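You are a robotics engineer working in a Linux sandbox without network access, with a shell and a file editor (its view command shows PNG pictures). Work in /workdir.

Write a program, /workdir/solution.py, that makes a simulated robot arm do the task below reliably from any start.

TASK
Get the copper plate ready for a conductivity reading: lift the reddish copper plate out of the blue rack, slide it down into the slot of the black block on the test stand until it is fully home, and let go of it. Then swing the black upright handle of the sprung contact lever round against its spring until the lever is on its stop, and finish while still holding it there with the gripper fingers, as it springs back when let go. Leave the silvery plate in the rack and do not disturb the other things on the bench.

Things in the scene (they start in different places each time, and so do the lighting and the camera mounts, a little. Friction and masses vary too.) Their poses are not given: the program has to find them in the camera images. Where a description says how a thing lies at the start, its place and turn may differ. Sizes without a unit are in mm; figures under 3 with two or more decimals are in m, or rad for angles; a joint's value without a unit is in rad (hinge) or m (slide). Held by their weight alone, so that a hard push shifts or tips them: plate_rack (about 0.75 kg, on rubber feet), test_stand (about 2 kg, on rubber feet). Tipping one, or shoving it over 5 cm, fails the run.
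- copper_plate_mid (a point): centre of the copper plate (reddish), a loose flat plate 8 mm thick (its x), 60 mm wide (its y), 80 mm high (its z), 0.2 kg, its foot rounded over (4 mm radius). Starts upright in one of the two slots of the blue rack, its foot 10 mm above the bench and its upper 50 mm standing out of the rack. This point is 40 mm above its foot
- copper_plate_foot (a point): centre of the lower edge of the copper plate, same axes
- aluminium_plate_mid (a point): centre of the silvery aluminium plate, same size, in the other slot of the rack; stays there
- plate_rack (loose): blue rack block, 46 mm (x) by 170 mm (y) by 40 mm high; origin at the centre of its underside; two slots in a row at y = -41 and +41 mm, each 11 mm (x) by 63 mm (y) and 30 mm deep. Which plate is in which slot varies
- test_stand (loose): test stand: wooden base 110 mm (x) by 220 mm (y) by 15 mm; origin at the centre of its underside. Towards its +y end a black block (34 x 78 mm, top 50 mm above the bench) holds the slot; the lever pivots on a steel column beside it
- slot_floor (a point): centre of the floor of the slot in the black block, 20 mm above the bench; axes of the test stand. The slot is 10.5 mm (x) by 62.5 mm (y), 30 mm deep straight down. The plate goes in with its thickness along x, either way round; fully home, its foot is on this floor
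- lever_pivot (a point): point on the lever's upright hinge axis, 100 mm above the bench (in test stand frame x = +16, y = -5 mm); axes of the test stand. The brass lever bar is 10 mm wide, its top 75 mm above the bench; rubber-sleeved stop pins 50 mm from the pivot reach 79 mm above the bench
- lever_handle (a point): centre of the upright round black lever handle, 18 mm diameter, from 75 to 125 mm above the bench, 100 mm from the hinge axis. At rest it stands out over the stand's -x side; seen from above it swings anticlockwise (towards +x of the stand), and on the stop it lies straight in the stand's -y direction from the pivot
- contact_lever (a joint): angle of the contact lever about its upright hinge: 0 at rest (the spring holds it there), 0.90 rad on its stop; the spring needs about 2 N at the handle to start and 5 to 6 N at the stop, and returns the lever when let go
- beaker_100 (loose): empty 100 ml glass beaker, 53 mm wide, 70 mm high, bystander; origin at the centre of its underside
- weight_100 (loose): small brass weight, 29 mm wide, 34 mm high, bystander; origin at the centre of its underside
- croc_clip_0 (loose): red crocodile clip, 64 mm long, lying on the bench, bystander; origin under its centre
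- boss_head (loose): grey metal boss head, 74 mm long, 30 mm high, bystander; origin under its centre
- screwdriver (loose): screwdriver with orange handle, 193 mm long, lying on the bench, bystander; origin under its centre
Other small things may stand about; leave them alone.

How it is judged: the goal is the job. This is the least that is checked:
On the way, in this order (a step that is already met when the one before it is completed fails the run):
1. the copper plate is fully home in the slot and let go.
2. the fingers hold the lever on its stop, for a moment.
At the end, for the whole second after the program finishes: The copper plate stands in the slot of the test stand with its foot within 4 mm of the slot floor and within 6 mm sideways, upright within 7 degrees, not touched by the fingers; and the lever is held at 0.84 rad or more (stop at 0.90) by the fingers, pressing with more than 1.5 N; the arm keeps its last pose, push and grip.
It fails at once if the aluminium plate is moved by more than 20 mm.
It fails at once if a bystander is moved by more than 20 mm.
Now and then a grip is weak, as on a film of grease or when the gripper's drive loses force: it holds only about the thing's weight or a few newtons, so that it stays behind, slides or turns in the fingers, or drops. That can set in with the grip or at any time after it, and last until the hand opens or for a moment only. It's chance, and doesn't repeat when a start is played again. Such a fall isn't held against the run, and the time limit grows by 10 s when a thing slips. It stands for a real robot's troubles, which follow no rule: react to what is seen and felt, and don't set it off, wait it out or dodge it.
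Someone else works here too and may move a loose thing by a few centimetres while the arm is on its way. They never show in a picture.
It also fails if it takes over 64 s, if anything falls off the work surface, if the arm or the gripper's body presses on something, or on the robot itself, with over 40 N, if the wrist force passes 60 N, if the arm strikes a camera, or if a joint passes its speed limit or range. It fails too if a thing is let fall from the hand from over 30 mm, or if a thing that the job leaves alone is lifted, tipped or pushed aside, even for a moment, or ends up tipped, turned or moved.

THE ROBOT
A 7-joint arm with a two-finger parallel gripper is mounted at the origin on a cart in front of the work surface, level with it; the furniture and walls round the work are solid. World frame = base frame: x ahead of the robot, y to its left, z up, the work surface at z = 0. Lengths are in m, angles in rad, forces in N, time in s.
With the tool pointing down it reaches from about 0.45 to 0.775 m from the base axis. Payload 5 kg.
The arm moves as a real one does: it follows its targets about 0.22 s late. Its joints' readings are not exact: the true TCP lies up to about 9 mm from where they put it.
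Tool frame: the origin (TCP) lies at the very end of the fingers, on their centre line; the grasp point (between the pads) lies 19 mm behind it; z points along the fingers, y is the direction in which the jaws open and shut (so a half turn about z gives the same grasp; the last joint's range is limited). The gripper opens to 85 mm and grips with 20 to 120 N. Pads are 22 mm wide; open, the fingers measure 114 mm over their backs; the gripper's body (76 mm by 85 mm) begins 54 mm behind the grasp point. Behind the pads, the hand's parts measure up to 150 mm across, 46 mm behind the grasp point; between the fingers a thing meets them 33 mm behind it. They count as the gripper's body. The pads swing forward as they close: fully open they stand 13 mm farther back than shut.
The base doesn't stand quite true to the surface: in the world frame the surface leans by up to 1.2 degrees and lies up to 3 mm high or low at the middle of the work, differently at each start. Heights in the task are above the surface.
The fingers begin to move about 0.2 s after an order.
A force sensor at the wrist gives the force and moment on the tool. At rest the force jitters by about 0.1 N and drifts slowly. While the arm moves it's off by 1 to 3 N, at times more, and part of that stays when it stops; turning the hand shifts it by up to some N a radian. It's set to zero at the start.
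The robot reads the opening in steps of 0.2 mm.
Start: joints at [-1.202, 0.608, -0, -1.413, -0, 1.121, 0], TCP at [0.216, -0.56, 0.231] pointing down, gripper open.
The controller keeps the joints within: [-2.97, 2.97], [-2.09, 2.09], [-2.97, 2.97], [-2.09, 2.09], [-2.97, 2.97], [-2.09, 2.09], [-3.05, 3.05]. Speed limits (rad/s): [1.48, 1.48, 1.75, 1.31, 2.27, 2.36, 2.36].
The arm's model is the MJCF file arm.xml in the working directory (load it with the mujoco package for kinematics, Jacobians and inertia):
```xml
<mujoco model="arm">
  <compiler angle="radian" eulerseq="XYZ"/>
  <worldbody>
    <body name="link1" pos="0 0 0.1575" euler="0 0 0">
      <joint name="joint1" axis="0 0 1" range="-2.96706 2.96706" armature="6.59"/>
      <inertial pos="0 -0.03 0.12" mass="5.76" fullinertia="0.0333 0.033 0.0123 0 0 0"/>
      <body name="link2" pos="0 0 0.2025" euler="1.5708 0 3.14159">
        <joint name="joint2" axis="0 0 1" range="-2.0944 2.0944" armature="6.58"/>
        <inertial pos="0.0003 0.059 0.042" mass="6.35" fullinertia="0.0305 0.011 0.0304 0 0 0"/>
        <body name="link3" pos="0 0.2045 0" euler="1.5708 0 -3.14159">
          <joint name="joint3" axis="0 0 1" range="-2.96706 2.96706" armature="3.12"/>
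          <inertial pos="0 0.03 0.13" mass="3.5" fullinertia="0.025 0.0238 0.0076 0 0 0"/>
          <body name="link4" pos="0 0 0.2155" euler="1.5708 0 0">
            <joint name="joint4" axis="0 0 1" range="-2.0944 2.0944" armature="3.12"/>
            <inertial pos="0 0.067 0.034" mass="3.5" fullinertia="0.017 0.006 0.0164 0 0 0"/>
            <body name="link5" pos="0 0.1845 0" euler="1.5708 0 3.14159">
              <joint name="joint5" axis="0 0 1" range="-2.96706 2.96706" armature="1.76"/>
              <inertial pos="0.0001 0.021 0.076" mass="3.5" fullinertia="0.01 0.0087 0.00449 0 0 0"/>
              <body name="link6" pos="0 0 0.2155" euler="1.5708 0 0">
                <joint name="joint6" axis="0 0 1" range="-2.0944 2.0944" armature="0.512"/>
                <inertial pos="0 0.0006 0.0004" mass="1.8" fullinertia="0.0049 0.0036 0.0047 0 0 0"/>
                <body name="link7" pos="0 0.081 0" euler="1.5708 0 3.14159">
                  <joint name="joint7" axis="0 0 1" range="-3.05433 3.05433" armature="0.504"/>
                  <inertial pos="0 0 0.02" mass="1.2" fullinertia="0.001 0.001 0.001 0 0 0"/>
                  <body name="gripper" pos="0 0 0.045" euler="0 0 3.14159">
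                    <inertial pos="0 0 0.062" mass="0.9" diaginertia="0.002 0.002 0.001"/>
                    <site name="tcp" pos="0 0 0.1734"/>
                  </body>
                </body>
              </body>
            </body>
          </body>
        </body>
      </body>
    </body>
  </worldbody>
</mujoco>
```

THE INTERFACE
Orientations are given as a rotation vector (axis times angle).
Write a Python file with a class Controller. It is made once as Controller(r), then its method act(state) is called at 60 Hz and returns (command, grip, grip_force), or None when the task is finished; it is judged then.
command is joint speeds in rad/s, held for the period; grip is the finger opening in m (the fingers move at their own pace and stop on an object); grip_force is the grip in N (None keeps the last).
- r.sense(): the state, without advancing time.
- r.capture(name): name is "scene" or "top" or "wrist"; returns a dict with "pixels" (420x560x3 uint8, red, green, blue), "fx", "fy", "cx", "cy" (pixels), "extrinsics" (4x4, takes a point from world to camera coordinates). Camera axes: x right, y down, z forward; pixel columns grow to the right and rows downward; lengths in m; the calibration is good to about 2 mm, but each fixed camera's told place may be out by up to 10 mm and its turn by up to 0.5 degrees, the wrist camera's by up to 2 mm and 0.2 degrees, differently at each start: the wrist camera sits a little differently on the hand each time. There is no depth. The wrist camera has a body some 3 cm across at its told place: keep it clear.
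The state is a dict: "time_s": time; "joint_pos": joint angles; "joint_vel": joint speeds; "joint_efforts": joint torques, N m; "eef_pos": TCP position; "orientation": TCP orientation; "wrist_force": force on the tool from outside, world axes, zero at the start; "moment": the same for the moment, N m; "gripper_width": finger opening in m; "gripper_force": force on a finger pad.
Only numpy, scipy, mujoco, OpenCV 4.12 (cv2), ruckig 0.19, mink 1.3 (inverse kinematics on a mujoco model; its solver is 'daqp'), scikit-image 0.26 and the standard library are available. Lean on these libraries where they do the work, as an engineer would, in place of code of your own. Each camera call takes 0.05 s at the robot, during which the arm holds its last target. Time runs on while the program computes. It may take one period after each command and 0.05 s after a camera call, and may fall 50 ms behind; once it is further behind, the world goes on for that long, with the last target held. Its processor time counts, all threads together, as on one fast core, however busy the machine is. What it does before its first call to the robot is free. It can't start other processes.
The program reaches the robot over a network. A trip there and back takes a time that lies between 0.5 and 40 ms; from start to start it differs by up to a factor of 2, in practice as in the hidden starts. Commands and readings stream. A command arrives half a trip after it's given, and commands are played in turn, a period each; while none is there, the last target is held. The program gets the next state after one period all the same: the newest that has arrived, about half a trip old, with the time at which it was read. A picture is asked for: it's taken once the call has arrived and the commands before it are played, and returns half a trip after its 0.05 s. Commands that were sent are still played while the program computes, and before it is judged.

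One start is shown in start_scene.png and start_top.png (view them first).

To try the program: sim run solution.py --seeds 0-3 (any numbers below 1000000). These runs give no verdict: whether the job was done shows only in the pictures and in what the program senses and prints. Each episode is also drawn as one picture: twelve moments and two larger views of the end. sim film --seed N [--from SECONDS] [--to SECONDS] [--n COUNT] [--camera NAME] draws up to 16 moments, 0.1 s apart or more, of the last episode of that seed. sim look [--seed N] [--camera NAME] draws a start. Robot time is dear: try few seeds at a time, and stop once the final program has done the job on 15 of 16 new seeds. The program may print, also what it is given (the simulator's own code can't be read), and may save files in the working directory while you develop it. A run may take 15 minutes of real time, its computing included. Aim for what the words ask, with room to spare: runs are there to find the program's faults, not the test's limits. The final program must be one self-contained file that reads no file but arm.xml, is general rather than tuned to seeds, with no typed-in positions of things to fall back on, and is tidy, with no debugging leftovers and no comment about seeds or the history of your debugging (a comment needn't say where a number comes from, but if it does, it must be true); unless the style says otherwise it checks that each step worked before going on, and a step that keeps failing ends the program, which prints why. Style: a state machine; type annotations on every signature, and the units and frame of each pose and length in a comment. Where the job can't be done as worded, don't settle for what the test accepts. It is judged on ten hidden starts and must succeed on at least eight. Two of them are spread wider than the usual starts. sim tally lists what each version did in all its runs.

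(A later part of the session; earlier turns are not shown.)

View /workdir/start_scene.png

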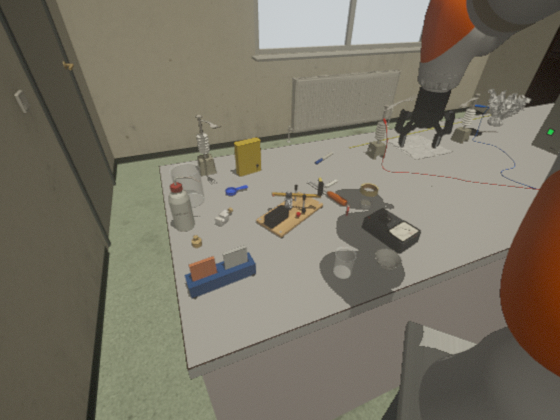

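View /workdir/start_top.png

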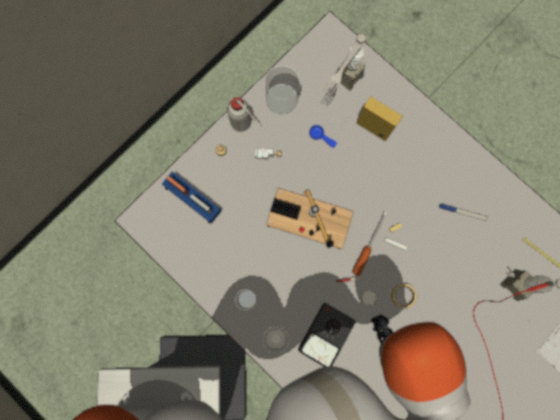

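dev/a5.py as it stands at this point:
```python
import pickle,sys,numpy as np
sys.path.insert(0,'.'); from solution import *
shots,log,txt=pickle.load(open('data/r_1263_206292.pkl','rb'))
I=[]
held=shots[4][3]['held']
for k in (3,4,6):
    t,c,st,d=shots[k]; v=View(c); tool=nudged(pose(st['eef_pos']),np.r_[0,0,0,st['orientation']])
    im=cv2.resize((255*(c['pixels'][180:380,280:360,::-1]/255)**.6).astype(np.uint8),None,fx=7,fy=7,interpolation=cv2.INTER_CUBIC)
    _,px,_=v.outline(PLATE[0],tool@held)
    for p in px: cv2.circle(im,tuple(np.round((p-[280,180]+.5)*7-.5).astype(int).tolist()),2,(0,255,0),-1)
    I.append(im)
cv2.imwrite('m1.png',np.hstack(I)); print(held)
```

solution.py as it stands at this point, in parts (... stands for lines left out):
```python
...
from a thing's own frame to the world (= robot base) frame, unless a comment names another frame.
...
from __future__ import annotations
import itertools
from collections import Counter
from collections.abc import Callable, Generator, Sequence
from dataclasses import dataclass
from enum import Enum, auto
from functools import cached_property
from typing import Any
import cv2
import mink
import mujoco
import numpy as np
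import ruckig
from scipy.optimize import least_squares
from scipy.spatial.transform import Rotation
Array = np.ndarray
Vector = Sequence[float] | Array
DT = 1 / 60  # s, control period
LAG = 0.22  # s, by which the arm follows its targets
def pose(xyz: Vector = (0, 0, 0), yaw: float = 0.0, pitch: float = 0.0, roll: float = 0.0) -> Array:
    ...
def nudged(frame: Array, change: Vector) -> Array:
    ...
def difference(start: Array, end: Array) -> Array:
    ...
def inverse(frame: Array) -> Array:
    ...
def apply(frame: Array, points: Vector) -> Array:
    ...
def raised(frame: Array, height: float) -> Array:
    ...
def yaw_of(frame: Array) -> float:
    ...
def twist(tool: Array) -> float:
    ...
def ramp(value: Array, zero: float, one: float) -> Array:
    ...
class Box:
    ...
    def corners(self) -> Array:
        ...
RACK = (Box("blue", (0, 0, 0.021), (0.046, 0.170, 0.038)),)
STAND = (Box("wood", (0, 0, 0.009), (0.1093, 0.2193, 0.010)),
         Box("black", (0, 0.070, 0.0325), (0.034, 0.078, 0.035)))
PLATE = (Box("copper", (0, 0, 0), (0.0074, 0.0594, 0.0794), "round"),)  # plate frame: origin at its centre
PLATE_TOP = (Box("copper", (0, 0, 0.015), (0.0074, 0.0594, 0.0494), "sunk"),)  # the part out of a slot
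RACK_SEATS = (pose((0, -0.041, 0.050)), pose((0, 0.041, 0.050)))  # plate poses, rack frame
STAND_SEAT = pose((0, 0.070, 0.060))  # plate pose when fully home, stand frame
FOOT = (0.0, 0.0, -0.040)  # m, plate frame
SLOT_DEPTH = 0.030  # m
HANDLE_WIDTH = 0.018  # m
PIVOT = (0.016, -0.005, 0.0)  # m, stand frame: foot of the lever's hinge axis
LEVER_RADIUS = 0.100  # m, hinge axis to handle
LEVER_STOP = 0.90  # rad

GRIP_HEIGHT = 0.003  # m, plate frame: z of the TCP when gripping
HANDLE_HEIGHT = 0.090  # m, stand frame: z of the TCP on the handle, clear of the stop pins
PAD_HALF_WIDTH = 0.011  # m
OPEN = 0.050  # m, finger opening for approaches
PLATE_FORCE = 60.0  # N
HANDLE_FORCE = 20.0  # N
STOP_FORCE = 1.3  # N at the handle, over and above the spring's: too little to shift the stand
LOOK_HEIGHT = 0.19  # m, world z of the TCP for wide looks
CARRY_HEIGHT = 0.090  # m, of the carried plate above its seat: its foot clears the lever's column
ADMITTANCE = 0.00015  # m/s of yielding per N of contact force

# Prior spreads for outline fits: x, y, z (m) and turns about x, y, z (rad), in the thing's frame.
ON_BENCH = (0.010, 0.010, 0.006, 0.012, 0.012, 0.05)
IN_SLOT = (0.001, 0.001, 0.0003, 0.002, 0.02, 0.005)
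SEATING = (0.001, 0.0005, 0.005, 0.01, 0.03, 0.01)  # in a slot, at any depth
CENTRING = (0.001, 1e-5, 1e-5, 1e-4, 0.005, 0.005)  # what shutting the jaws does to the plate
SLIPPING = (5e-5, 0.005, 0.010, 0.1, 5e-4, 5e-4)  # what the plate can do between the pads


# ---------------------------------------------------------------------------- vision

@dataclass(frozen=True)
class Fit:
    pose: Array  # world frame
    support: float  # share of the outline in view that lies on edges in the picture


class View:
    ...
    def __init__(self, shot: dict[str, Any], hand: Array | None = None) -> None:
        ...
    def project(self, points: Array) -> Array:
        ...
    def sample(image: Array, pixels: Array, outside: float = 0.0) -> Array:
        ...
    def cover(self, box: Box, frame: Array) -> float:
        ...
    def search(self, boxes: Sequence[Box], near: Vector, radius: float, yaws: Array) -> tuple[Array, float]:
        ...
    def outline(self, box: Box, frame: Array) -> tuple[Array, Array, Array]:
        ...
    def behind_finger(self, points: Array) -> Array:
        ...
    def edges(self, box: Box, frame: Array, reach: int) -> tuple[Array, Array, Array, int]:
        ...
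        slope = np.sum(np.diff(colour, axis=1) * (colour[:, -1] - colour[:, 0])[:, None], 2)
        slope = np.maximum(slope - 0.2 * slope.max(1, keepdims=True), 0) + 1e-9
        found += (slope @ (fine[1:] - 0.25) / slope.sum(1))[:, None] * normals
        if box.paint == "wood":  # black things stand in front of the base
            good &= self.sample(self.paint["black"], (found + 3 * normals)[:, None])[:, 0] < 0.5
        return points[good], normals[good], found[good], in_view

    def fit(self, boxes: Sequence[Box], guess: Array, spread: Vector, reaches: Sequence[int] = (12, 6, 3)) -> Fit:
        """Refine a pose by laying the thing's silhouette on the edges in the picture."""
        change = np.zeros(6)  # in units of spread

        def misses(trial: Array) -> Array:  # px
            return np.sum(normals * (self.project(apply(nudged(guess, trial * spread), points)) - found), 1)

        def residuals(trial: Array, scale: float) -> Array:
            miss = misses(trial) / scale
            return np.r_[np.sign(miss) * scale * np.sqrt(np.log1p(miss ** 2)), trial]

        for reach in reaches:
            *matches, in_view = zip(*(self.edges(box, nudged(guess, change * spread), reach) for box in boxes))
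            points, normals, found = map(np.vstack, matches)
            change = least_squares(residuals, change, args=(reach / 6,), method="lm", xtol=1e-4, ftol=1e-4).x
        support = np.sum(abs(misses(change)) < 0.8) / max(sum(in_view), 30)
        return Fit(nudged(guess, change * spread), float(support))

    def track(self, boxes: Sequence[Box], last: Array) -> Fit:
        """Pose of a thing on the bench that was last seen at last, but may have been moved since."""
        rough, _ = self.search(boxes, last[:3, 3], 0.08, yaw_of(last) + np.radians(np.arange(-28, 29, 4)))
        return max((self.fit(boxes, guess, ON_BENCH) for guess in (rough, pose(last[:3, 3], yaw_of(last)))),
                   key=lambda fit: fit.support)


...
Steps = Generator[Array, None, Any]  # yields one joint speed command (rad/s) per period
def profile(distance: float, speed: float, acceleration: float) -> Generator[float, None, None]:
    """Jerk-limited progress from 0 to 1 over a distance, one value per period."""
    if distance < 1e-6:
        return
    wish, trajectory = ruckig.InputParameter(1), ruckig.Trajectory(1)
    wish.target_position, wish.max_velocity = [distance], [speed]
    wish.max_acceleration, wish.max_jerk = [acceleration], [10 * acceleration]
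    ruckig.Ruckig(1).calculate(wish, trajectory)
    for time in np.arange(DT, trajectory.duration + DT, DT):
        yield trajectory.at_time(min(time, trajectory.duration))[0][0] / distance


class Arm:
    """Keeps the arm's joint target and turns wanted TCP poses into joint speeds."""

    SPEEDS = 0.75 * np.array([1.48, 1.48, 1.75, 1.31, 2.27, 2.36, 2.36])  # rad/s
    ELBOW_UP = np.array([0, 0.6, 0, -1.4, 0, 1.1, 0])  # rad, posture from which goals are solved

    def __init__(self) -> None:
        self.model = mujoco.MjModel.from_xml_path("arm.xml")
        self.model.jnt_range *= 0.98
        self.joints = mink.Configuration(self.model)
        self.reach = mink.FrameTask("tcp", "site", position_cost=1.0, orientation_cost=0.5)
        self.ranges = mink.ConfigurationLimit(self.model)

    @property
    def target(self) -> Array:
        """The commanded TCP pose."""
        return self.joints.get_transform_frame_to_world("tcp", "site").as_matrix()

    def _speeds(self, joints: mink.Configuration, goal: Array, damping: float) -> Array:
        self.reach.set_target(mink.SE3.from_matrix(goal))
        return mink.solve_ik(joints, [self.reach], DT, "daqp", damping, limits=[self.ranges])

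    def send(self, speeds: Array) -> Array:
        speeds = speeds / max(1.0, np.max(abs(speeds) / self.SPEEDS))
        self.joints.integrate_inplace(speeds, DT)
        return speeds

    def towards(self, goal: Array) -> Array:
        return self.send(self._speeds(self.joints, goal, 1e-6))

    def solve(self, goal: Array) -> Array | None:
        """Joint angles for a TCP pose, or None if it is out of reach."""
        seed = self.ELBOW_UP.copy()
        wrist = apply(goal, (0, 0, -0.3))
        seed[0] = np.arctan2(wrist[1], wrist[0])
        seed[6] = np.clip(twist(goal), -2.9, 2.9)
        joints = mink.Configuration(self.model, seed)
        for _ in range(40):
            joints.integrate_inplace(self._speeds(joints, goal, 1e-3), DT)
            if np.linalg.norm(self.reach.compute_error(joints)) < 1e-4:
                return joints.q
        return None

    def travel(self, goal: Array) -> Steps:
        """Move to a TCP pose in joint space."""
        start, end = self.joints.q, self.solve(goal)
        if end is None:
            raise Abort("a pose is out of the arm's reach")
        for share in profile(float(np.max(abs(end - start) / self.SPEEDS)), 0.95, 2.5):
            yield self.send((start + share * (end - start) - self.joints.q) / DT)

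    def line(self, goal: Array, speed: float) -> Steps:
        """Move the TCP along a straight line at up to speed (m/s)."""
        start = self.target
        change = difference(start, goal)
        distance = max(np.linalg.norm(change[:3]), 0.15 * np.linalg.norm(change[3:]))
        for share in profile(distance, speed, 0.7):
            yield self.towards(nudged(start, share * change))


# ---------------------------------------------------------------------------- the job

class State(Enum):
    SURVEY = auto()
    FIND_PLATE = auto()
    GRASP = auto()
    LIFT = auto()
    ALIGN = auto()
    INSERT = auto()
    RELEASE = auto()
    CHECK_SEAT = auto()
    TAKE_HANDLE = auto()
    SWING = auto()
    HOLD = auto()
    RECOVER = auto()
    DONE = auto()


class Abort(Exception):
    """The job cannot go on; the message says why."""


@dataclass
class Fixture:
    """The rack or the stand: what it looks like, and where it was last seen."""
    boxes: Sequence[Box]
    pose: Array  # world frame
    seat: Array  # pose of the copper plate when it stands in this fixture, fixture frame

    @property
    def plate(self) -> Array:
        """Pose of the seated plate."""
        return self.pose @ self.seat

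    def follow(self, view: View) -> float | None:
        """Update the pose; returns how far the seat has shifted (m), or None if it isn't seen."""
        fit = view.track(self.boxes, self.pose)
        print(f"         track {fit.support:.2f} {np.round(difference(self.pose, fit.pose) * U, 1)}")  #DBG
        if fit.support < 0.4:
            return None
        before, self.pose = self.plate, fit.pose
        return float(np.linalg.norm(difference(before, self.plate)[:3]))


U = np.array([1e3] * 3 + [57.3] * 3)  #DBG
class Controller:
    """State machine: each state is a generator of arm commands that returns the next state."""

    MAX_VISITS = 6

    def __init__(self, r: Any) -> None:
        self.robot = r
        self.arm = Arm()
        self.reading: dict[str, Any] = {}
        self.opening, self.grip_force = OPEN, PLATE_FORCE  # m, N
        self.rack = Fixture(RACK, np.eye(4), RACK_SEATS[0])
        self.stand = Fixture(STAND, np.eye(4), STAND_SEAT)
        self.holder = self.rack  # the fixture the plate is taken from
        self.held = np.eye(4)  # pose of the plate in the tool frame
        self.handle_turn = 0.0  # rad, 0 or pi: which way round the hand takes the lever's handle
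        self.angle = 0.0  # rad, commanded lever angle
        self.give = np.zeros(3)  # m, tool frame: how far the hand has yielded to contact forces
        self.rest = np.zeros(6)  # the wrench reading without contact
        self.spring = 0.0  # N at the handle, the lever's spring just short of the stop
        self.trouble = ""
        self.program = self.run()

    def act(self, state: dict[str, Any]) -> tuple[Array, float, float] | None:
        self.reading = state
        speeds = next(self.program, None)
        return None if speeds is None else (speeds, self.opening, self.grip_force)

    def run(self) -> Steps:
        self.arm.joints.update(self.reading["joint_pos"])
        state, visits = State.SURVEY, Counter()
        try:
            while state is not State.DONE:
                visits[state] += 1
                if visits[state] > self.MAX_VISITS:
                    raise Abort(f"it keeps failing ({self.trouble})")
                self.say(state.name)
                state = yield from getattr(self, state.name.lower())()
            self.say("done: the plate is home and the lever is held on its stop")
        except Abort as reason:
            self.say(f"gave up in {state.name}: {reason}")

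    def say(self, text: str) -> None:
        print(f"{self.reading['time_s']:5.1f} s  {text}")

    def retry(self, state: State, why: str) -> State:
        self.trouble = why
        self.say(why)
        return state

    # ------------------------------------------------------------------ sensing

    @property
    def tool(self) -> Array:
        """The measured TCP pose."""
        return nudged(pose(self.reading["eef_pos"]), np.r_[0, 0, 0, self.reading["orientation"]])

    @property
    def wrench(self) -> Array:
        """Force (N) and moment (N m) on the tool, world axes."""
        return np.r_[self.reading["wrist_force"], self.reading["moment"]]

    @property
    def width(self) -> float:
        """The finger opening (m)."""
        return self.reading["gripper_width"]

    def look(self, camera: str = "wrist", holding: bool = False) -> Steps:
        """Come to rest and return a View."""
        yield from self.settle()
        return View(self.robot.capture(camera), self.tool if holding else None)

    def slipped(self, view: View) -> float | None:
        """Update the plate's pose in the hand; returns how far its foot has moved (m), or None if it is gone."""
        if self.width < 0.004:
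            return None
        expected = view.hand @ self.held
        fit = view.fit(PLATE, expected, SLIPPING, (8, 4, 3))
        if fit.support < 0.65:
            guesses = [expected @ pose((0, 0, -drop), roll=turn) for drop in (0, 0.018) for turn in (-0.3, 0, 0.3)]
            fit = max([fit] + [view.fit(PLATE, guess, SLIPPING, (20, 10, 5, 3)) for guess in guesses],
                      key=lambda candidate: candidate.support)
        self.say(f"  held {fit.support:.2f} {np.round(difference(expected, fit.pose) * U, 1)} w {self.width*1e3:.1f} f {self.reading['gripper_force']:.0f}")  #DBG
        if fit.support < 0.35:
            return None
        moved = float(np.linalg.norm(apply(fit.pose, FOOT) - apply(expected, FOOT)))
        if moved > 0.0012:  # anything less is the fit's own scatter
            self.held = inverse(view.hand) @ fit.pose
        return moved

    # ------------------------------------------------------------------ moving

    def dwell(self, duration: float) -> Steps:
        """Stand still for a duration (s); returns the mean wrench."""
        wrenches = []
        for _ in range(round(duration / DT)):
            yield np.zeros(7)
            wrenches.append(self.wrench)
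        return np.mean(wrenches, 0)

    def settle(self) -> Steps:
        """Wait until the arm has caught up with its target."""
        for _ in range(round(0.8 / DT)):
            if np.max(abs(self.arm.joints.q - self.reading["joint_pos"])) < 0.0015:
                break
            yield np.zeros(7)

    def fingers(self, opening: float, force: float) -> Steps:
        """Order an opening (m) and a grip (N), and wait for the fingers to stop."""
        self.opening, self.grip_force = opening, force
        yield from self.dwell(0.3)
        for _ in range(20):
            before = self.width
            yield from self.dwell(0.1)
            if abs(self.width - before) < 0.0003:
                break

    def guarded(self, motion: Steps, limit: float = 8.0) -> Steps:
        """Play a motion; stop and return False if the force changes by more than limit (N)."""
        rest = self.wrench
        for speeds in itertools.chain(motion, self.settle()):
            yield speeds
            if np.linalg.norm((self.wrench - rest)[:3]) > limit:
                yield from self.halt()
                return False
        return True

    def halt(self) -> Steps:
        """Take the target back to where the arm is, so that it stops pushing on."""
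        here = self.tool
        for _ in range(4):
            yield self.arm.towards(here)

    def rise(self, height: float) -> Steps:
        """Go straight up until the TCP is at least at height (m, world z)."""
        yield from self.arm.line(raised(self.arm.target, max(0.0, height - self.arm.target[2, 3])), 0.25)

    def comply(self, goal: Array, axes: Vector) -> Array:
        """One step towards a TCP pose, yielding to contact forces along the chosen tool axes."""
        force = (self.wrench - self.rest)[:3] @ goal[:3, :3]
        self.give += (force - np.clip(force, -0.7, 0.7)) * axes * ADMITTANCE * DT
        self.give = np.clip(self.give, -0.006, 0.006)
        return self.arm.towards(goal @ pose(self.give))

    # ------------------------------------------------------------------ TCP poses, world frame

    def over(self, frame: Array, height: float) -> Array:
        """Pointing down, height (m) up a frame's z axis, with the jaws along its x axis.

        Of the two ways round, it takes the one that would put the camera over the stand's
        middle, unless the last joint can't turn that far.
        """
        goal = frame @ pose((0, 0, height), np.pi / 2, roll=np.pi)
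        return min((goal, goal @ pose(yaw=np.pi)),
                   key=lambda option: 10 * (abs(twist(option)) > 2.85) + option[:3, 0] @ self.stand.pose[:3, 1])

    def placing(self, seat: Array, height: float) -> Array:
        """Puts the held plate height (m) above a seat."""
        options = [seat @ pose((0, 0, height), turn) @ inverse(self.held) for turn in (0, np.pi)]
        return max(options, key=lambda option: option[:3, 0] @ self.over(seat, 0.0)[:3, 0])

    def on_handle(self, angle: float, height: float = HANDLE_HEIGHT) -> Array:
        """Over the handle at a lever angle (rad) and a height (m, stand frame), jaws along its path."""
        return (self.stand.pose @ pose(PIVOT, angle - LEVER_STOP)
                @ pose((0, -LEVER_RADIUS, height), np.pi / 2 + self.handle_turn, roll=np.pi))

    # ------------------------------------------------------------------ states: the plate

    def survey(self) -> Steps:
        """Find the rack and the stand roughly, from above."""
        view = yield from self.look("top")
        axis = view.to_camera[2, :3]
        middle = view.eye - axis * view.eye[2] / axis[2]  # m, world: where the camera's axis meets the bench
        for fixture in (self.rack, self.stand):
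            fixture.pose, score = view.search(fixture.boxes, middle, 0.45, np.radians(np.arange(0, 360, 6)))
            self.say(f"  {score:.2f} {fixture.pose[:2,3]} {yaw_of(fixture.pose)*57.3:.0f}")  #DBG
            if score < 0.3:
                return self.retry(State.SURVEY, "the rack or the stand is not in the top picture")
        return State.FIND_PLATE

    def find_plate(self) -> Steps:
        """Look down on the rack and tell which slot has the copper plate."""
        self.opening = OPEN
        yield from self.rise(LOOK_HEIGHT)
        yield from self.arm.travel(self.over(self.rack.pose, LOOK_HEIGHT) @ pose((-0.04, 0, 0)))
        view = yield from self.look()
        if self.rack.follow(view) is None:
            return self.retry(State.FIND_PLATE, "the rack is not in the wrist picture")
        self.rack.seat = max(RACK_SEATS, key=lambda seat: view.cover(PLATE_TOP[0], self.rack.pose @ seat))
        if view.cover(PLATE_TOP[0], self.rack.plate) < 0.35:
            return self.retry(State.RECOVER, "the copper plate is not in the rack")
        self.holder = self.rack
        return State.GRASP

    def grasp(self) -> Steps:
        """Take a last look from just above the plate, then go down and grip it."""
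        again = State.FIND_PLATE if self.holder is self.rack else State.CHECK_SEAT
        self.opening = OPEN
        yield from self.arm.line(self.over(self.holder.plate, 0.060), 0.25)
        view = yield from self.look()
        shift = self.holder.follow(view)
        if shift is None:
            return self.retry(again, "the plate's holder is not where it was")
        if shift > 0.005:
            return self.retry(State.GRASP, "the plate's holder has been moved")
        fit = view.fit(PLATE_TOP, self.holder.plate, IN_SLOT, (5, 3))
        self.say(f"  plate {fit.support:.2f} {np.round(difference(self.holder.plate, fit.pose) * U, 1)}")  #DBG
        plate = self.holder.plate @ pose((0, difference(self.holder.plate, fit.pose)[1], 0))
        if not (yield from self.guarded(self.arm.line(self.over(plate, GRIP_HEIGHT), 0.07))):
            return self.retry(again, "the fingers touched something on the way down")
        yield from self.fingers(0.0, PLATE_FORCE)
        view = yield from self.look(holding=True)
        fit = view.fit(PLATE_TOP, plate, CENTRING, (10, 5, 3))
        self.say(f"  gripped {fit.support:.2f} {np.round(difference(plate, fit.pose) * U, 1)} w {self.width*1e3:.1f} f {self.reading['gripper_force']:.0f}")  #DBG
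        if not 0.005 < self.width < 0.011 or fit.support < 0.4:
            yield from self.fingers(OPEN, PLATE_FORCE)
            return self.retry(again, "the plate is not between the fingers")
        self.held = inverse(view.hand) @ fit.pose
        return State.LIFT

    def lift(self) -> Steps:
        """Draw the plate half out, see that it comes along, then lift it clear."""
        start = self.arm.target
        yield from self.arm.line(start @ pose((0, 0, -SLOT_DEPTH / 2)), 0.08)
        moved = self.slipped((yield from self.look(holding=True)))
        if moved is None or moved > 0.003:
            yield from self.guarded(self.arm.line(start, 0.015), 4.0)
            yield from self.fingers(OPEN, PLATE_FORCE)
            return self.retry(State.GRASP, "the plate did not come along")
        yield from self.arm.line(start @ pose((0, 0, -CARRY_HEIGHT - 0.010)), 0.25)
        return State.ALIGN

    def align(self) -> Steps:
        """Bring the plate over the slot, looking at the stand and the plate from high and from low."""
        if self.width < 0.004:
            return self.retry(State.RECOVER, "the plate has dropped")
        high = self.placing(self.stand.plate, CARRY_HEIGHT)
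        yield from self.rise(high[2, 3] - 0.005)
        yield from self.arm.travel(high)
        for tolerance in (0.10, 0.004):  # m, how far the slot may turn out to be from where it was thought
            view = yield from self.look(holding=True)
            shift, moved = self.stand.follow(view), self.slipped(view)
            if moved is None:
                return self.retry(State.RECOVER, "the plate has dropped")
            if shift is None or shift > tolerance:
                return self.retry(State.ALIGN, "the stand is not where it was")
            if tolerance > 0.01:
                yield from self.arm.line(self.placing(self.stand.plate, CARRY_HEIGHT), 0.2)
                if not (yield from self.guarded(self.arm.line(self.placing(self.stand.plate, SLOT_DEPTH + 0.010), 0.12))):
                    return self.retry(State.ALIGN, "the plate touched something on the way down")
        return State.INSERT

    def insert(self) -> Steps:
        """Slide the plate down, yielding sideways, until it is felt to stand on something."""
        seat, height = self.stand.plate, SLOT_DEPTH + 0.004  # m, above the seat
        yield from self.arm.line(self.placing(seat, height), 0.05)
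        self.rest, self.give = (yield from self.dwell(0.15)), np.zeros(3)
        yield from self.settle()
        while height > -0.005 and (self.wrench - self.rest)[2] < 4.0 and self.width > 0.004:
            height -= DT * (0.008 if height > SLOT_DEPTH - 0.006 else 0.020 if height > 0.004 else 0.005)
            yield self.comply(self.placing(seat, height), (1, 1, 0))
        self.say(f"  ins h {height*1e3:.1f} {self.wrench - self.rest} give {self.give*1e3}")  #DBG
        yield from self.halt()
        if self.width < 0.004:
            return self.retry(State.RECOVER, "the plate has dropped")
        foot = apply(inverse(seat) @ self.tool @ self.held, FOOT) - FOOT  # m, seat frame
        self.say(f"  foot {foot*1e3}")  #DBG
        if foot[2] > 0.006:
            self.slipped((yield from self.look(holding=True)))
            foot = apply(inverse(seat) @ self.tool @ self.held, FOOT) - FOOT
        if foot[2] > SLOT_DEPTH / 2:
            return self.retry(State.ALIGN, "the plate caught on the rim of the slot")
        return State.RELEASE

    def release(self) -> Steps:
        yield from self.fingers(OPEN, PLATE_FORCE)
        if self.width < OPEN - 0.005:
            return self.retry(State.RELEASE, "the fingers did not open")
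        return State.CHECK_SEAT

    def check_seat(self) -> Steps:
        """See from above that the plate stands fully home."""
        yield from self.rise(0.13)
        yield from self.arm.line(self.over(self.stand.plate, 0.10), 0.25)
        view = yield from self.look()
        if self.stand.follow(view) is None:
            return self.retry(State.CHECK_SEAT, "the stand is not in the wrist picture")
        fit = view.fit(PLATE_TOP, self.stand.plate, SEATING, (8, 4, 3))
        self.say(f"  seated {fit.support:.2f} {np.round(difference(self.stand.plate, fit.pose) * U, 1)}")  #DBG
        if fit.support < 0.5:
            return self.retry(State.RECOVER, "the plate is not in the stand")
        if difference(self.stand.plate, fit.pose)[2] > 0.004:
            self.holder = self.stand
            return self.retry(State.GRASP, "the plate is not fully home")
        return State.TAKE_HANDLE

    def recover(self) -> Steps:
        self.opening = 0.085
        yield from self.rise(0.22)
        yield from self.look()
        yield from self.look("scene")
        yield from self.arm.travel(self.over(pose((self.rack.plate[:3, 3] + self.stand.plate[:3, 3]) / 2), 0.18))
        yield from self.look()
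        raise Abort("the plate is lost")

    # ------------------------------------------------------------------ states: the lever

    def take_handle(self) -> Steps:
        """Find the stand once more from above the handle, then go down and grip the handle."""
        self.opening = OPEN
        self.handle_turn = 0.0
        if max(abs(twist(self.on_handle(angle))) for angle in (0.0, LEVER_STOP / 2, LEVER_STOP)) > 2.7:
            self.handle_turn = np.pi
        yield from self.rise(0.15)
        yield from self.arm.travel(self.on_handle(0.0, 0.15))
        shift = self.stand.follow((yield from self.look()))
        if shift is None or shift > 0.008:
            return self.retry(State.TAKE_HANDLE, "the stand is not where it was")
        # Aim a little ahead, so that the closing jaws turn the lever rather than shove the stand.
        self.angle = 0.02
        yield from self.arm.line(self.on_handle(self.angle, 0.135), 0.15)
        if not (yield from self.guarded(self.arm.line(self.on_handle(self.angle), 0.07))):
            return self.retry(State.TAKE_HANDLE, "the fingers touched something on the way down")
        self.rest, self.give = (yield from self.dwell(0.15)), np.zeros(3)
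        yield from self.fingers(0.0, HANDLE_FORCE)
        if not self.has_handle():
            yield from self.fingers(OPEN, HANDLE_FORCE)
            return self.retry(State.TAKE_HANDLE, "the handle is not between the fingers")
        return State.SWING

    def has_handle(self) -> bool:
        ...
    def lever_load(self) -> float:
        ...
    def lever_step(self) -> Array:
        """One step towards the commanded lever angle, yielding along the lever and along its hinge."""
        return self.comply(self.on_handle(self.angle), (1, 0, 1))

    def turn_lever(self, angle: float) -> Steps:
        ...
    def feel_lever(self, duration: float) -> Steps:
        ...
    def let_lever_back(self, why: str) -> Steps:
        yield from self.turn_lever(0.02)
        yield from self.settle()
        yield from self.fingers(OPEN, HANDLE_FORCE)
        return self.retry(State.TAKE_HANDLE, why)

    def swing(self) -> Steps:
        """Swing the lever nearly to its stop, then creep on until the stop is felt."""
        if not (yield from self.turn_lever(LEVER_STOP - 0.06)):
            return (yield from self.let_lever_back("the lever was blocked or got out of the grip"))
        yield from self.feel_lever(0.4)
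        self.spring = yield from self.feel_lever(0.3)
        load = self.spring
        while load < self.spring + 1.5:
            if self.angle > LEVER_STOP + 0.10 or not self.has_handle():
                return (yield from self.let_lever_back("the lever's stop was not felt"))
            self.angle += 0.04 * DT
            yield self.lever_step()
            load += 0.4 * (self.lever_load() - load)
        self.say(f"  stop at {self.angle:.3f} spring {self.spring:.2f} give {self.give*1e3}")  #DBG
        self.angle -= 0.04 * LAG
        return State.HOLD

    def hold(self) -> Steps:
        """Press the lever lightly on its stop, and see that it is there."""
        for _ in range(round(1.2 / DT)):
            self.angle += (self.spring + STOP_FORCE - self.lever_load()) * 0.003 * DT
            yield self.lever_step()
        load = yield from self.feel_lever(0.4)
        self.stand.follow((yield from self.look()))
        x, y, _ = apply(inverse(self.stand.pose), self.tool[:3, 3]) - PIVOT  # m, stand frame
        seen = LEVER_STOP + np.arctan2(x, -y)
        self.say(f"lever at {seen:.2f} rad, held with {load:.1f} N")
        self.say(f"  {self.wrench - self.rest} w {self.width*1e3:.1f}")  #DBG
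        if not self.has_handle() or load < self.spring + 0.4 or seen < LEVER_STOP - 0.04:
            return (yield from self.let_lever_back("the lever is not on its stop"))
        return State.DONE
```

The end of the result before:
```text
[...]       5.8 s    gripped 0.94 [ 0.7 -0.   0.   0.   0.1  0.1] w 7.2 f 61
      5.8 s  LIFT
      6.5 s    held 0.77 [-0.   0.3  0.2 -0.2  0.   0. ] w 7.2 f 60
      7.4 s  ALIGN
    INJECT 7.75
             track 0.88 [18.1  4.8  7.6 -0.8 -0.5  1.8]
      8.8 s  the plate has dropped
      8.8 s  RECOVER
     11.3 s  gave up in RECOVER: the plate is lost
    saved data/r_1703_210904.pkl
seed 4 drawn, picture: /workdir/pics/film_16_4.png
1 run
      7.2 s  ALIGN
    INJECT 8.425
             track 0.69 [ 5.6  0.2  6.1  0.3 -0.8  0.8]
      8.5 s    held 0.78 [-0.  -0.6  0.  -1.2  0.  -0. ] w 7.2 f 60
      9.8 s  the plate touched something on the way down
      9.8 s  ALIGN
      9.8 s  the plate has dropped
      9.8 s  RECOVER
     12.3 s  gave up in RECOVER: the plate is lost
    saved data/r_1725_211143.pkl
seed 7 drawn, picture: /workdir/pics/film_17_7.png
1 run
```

```bash
cd /workdir; python -c "
import pickle,cv2,numpy as np
I=[[s[1]['pixels'][...,::-1] for s in pickle.load(open('data/'+f+'.pkl','rb'))[0][-3:]] for f in('r_1703_210904','r_1725_211143')]
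cv2.imwrite('m1.png',np.vstack([np.hstack(i) for i in I]))"; sim tally
```

View /workdir/m1.png

```text
version 1, dev/probe0.py: 1 runs, on seeds 1; peak wrist force 0 N, highest fall 0 mm, largest shift of a thing to be left alone 0 mm
version 2, dev/probe1.py: 1 runs, on seeds 1; peak wrist force 2 N, highest fall 0 mm, largest shift of a thing to be left alone 0 mm
version 3, dev/logged.py: 1 runs, on seeds 1; peak wrist force 21 N, highest fall 0 mm, largest shift of a thing to be left alone 0 mm
version 4, dev/logged.py: 4 runs, on seeds 2-5; peak wrist force 9 N, highest fall 0 mm, largest shift of a thing to be left alone 0 mm
version 5, dev/logged.py: 8 runs, on seeds 5-12; peak wrist force 11 N, highest fall 0 mm, largest shift of a thing to be left alone 0 mm
version 6, dev/logged.py: 2 runs, on seeds 4,7; peak wrist force 18 N, highest fall 70 mm, largest shift of a thing to be left alone 0 mm
The program as it stands hasn't run.
```

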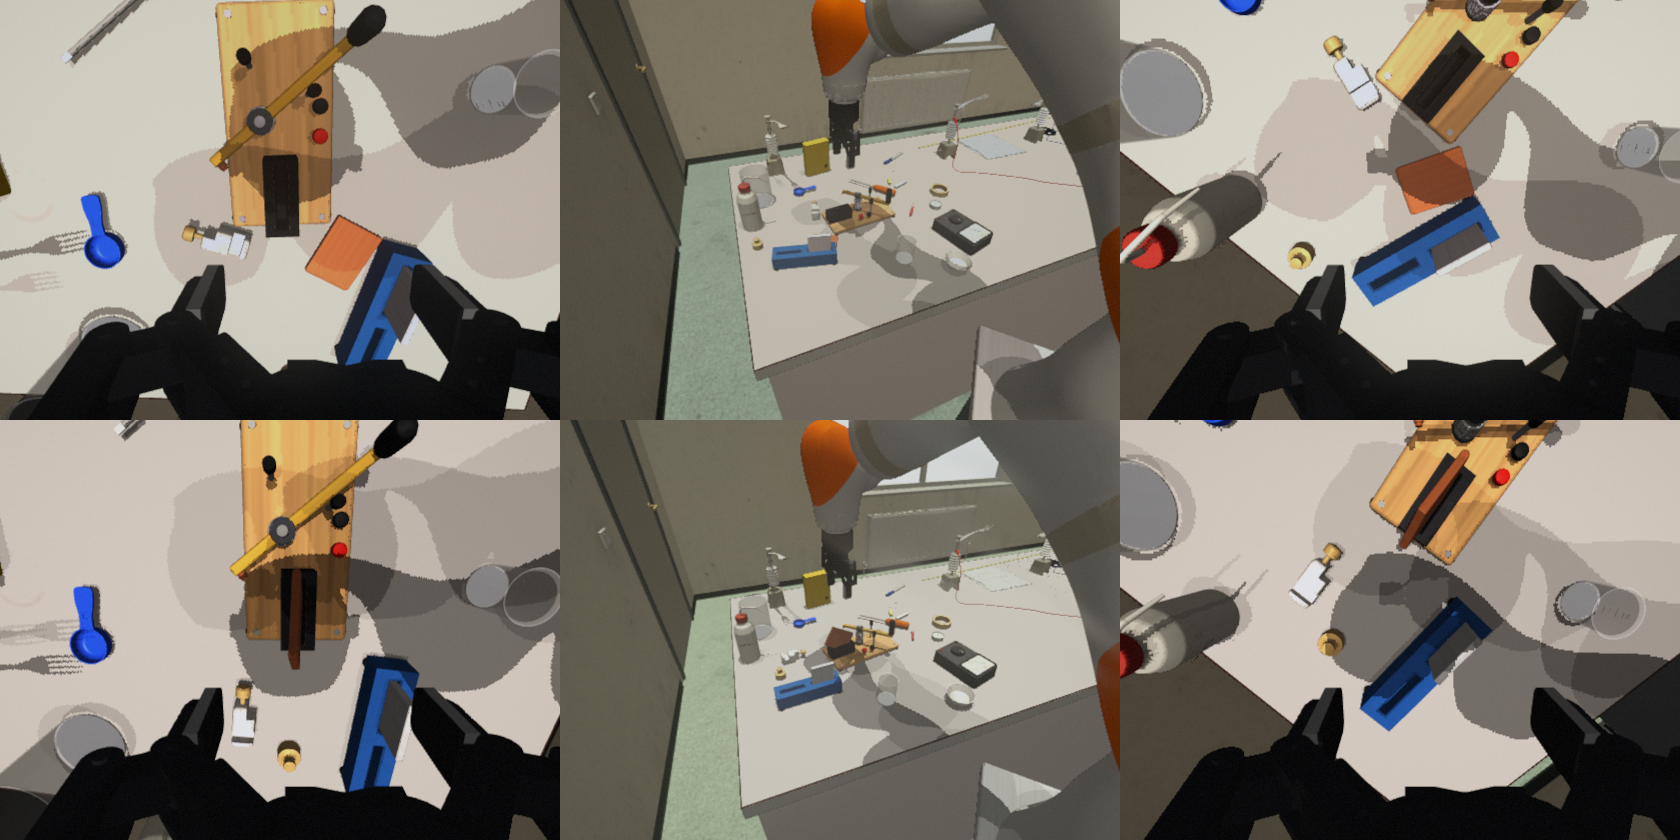

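```bash
cd /workdir; python - <<'E'
s=open('solution.py').read()
def between(a,b,new):
    global s
    i=s.index(a); j=s.index(b,i) if b else len(s); s=s[:i]+new+s[j:]
def rep(a,b):
    global s
    assert s.count(a)==1,(a,s.count(a)); s=s.replace(a,b)
rep("SLIPPING = (5e-5, 0.005, 0.010, 0.1, 5e-4, 5e-4)  # what the plate can do between the pads\n",
"""HELD = (5e-5, 0.001, 0.003, 0.006, 5e-4, 5e-4)  # between the pads, about where it was
SLIPPED = (5e-5, 0.005, 0.010, 0.1, 5e-4, 5e-4)  # between the pads, anywhere
LODGED = (0.0007, 0.015, 0.015, 0.3, 0.03, 0.015)  # fallen askew into a slot
""")
between("        fit = view.fit(PLATE, expected, SLIPPING","        self.say(f\"  held",'''        fit = view.fit(PLATE, expected, HELD, (6, 3))
        if fit.support < 0.55 or foot_shift(expected, fit.pose) > 0.002:
            guesses = [expected @ pose((0, 0, -drop), roll=turn) for drop in (0, 0.018) for turn in (-0.3, 0, 0.3)]
            fit = view.best_fit(PLATE, guesses, SLIPPED, (20, 10, 5, 3))
''')
rep("float(np.linalg.norm(apply(fit.pose, FOOT) - apply(expected, FOOT)))","foot_shift(expected, fit.pose)")
rep("if moved > 0.0012:","if moved > 0.0015:")
rep('''# ---------------------------------------------------------------------------- vision
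''','''def foot_shift(before: Array, after: Array) -> float:
    """How far (m) the plate's foot moves between two poses."""
    return float(np.linalg.norm(apply(after, FOOT) - apply(before, FOOT)))


# ---------------------------------------------------------------------------- vision
''')
between("    def track(self, boxes","\n\n# ------",'''    def best_fit(self, boxes: Sequence[Box], guesses: Sequence[Array], spread: Vector, reaches: Sequence[int]) -> Fit:
        return max((self.fit(boxes, guess, spread, reaches) for guess in guesses), key=lambda fit: fit.support)

    def track(self, boxes: Sequence[Box], last: Array) -> Fit:
        """Pose of a thing on the bench that was last seen at last, but may have been moved since."""
        rough, _ = self.search(boxes, last[:3, 3], 0.08, yaw_of(last) + np.radians(np.arange(-28, 29, 4)))
        return self.best_fit(boxes, (rough, pose(last[:3, 3], yaw_of(last))), ON_BENCH, (12, 6, 3))
''')
rep("reaches: Sequence[int] = (12, 6, 3))","reaches: Sequence[int])")
rep("        self.held = np.eye(4)","        self.askew = np.eye(4)  # pose of the plate in the frame of the holder's seat\n        self.held = np.eye(4)")
rep('''    def look(self, camera''','''    @property
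    def empty(self) -> bool:
        """Whether the fingers have shut on nothing."""
        return self.width < 0.004

    def look(self, camera''')
s=s.replace("if self.width < 0.004:","if self.empty:").replace("and self.width > 0.004:","and not self.empty:")
between("    def guarded(","    def halt(",'''    def guarded(self, motion: Steps, limit: float = 8.0) -> Steps:
        """Play a motion; stop and return False if the force changes by over limit (N) or the plate drops."""
        rest, was_empty = self.wrench, self.empty
        for speeds in itertools.chain(motion, self.settle()):
            yield speeds
            if np.linalg.norm((self.wrench - rest)[:3]) > limit or (self.empty and not was_empty):
                yield from self.halt()
                return False
        return True

''')
between("    def comply(","        self.give +=",'''    def comply(self, goal: Array, axes: Vector, push: float = 0.0) -> Array:
        """One step towards a TCP pose, yielding along the chosen tool axes but for a push (N) along z."""
        force = (self.wrench - self.rest)[:3] @ goal[:3, :3] + (0, 0, push)
''')
rep('''                @ pose((0, -LEVER_RADIUS, height), np.pi / 2 + self.handle_turn, roll=np.pi))
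''','''                @ pose((0, -LEVER_RADIUS, height), np.pi / 2 + self.handle_turn, roll=np.pi) @ inverse(self.jaws))
''')
rep("        self.handle_turn = 0.0  # rad","        self.jaws = np.eye(4)  # where the wrist camera sees the jaws' middle, tool frame\n        self.handle_turn = 0.0  # rad")
rep("        self.holder = self.rack\n        return State.GRASP","        self.holder, self.askew = self.rack, np.eye(4)\n        return State.GRASP")
between("    def grasp(","    def release(",'''    def grasp(self) -> Steps:
        """Take a last look from just above the plate, then go down and grip it."""
        upright = np.allclose(self.askew, np.eye(4))
        again = State.FIND_PLATE if upright and self.holder is self.rack else State.RECOVER
        self.opening = OPEN
        yield from self.arm.line(self.over(self.holder.plate @ pose(self.askew[:3, 3]), 0.065), 0.25)
        view = yield from self.look()
        shift = self.holder.follow(view)
        if shift is None:
            return self.retry(again, "the plate's holder is not where it was")
        if shift > 0.005:
            return self.retry(State.GRASP, "the plate's holder has been moved")
        plate = self.holder.plate @ self.askew
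        if upright:  # the plate has some play along its slot
            plate = plate @ pose((0, difference(plate, view.fit(PLATE_TOP, plate, IN_SLOT, (5, 3)).pose)[1], 0))
        lean = np.clip(difference(np.eye(4), self.askew)[3], -0.5, 0.5)  # rad, as far as the hand leans with it
        aim = self.holder.plate @ pose(apply(inverse(self.holder.plate), plate[:3, 3]), roll=lean)
        if not (yield from self.guarded(self.arm.line(self.over(aim, GRIP_HEIGHT), 0.07))):
            return self.retry(again, "the fingers touched something on the way down")
        yield from self.fingers(0.0, PLATE_FORCE)
        view = yield from self.look(holding=True)
        if upright:
            fit = view.fit(PLATE_TOP, plate, CENTRING, (10, 5, 3))
            self.say(f"  gripped {fit.support:.2f} {np.round(difference(plate, fit.pose) * U, 1)} w {self.width*1e3:.1f} f {self.reading['gripper_force']:.0f}")  #DBG
            self.held = inverse(view.hand) @ fit.pose
            self.jaws = pose((0, self.held[1, 3], 0))
        else:
            self.held = self.jaws @ inverse(view.hand) @ plate
            self.slipped(view)
        if not 0.005 < self.width < 0.011:
            yield from self.fingers(OPEN, PLATE_FORCE)
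            return self.retry(again, "the plate is not between the fingers")
        return State.LIFT

    def lift(self) -> Steps:
        """Draw the plate half out, see that it comes along, then lift it clear."""
        start, up = self.arm.target, self.holder.pose[:3, 2]
        yield from self.arm.line(pose(up * SLOT_DEPTH / 2) @ start, 0.08)
        moved = self.slipped((yield from self.look(holding=True)))
        if moved is None or moved > 0.004 or self.reading["gripper_force"] < PLATE_FORCE / 3:
            yield from self.guarded(self.arm.line(start, 0.012), 4.0)
            yield from self.fingers(OPEN, PLATE_FORCE)
            return self.retry(State.RECOVER, "the grip on the plate is weak")
        yield from self.arm.line(pose(up * (SLOT_DEPTH + 0.015)) @ start, 0.25)
        return State.ALIGN

    def align(self) -> Steps:
        """Bring the plate over the slot, looking at the stand and the plate from high and from low."""
        high = self.placing(self.stand.plate, CARRY_HEIGHT)
        yield from self.rise(high[2, 3])
        yield from self.arm.travel(high)
        for low in (False, True):
            view = yield from self.look(holding=True)
            shift, moved = self.stand.follow(view), self.slipped(view)
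            if moved is None:
                return self.retry(State.RECOVER, "the plate has dropped")
            if shift is None or (low and shift > 0.004):
                return self.retry(State.ALIGN, "the stand is not where it was")
            if not low:
                yield from self.arm.line(self.placing(self.stand.plate, CARRY_HEIGHT), 0.2)
                descent = self.arm.line(self.placing(self.stand.plate, SLOT_DEPTH + 0.010), 0.12)
                if not (yield from self.guarded(descent)):
                    return self.retry(State.ALIGN, "the plate touched something or dropped on the way down")
        return State.INSERT

    def insert(self) -> Steps:
        """Slide the plate down, yielding sideways, until it is felt to stand on something."""
        seat, height = self.stand.plate, SLOT_DEPTH + 0.004  # m, above the seat
        yield from self.arm.line(self.placing(seat, height), 0.05)
        self.rest, self.give = (yield from self.dwell(0.15)), np.zeros(3)
        while height > -0.005 and (self.wrench - self.rest)[2] < 4.0 and not self.empty:
            height -= DT * (0.008 if height > SLOT_DEPTH - 0.004 else 0.016 if height > 0.005 else 0.005)
            yield self.comply(self.placing(seat, height), (1, 1, 0))
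        self.say(f"  ins h {height*1e3:.1f} {self.wrench - self.rest} give {self.give*1e3}")  #DBG
        yield from self.halt()
        view = yield from self.look(holding=True)
        self.stand.follow(view)
        if self.slipped(view) is None:
            return self.retry(State.RECOVER, "the plate has dropped")
        foot = apply(inverse(self.stand.plate) @ view.hand @ self.held, FOOT) - FOOT  # m, seat frame
        self.say(f"  foot {foot*1e3}")  #DBG
        if foot[2] > SLOT_DEPTH / 2 or abs(foot[0]) > 0.008 or abs(foot[1]) > 0.015:
            return self.retry(State.ALIGN, "the plate has not gone into the slot")
        return State.RELEASE

''')
between("        if difference(self.stand.plate, fit.pose)[2] > 0.004:","    # ------------------------------------------------------------------ states: the lever",'''        if difference(self.stand.plate, fit.pose)[2] > 0.004:
            self.holder, self.askew = self.stand, pose((0, 0, difference(self.stand.plate, fit.pose)[2]))
            return self.retry(State.GRASP, "the plate is not fully home")
        return State.TAKE_HANDLE

    def recover(self) -> Steps:
        """Look from the side for the plate in the slots of the rack and the stand, nearest first."""
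        self.opening = OPEN
        here = self.tool[:3, 3]
        yield from self.rise(0.16)
        for fixture in sorted((self.rack, self.stand), key=lambda item: np.linalg.norm(item.plate[:3, 3] - here)):
            yield from self.arm.travel(self.over(fixture.plate, 0.12) @ pose((-0.03, -0.07, 0)))
            view = yield from self.look()
            fixture.follow(view)
            guesses = [fixture.plate] + [fixture.plate @ pose((0, -0.025 * turn, 0.030), roll=turn)
                                         for turn in (-0.8, -0.4, 0.0, 0.4, 0.8)]
            fit = view.best_fit(PLATE_TOP, guesses, LODGED, (24, 12, 6, 3))
            _, along, height, turn, _, _ = difference(fixture.plate, fit.pose)  # m and rad, seat frame
            self.say(f"  lodged {fit.support:.2f} {view.cover(PLATE_TOP[0], fit.pose):.2f} {np.round(difference(fixture.plate, fit.pose) * U, 1)}")  #DBG
            if fit.support < 0.6 or view.cover(PLATE_TOP[0], fit.pose) < 0.8:
                continue
            seated = abs(height) < 0.005 and abs(turn) < 0.1
            if seated and fixture is self.stand:
                return State.CHECK_SEAT
            self.holder, self.askew = fixture, np.eye(4) if seated else pose((0, along, height), roll=turn)
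            return State.GRASP
        raise Abort("the plate stands in neither slot, and it cannot be picked up lying down")

''')
rep("self.angle = 0.02\n","self.angle = 0.01\n")
rep("self.turn_lever(0.02)","self.turn_lever(0.01)")
rep("(1, 0, 1))","(1, 0, 1), DOWN_FORCE)")
rep("STOP_FORCE = 1.3  # N at the handle, over and above the spring's: too little to shift the stand\n","STOP_FORCE = 1.0  # N at the handle, over and above the spring's; much more would drag the stand\nDOWN_FORCE = 5.0  # N down on the handle, which helps the stand's feet to hold\n")
between("        while load < self.spring + 1.5:","            self.angle += 0.04",'''        while load < self.spring + STOP_FORCE + 0.2 and self.angle < LEVER_STOP + 0.06:
            if not self.has_handle():
                return (yield from self.let_lever_back("the lever got out of the grip"))
''')
rep("load += 0.4 *","load += 0.3 *")
rep("        self.angle -= 0.04 * LAG\n","        self.angle -= 0.04 * LAG * 0.8\n")
between("        self.stand.follow((yield from self.look()))\n        x, y","            return (yield from self.let_lever_back(\"the lever is not on",'''        self.stand.follow((yield from self.look()))
        x, y, _ = apply(inverse(self.stand.pose) @ self.tool, self.jaws[:3, 3]) - PIVOT  # m, stand frame
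        seen = LEVER_STOP + np.arctan2(x, -y)  # rad
        self.say(f"lever at {seen:.3f} rad, held with {load:.1f} N")
        self.say(f"  {self.wrench - self.rest} w {self.width*1e3:.1f}")  #DBG
        if not self.has_handle() or load < 3.0 or seen < LEVER_STOP - 0.03:
''')
open('solution.py','w').write(s)
E
cat > dev/a9.py <<'E'
import pickle,sys,numpy as np,time,glob
sys.path.insert(0,'.'); from solution import *
np.set_printoptions(precision=1,suppress=True,linewidth=170)
def tool(st): return nudged(pose(st['eef_pos']),np.r_[0,0,0,st['orientation']])
for f in sorted(glob.glob('data/r_1[45]*.pkl')):
    shots=pickle.load(open(f,'rb'))[0]
    if len(shots)<8: continue
    held=shots[4][3]['held']; print(f[7:11],end=' ')
    for k in (4,5,6):
        T=tool(shots[k][2]); v=View(shots[k][1],T); r=v.fit(PLATE,T@held,HELD,(6,3)); print(f'{r.support:.2f} {foot_shift(T@held,r.pose)*1e3:.1f}',end=' | ')
    print()
shots=pickle.load(open('data/r_1263_206292.pkl','rb'))[0]; t,c,st,d=shots[8]; T=tool(st); v=View(c,T); r=v.track(STAND,d['stand']); print(t,r.support,difference(d['stand'],r.pose)*U)
shots=pickle.load(open('data/r_1725_211143.pkl','rb'))[0]; I=[]
for k in (-3,-1):
    t,c,st,d=shots[k]; v=View(c); r=v.track(STAND,d['stand']); P=r.pose@STAND_SEAT
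    g=[P]+[P@pose((0,-.025*a,.03),roll=a) for a in(-.8,-.4,0,.4,.8)]
    f=v.best_fit(PLATE_TOP,g,LODGED,(24,12,6,3)); print(r.support,f.support,v.cover(PLATE_TOP[0],f.pose),difference(P,f.pose)*U)
    im=cv2.resize(c['pixels'][...,::-1],None,fx=3,fy=3,interpolation=cv2.INTER_CUBIC)
    for p in v.outline(PLATE[0],f.pose)[1]: cv2.circle(im,tuple(np.round(p*3+1).astype(int).tolist()),1,(0,255,0),-1)
    I.append(im[:800,650:1300])
cv2.imwrite('m1.png',np.hstack(I))
E
python dev/a9.py
```

View /workdir/m1.png

```text
1433 0.77 0.6 | 0.82 0.3 | 0.80 0.3 | 
1434 0.77 0.6 | 0.66 0.5 | 0.73 0.5 | 
1435 0.77 0.3 | 0.70 0.5 | 0.85 0.6 | 
1551 0.81 0.4 | 0.71 0.5 | 0.79 0.3 | 
1552 0.80 0.1 | 0.80 0.3 | 0.78 0.4 | 
1554 0.78 0.5 | 0.83 0.3 | 0.83 0.5 | 
1556 0.83 0.4 | 0.88 0.6 | 0.83 0.6 | 
1583 0.59 0.4 | 0.60 0.4 | 0.81 0.3 | 
1586 0.79 0.3 | 0.91 0.4 | 0.86 0.5 | 
1589 0.79 0.4 | 0.85 0.2 | 0.81 0.5 | 
1593 0.80 0.2 | 0.85 0.6 | 0.87 0.5 | 
INSERT 14.1 0.6900584795321637 [-0.1  0.6 -0.6  0.2 -0.  -0. ]
0.7407407407407407 0.7 1.1999999284744263 [  1.3   4.1  -6.1 -25.9   2.9  -0.2]
0.8037974683544303 0.5833333333333334 1.1999999284744263 [ 1.5  1.9 -2.9 35.5  2.1  0.8]
```

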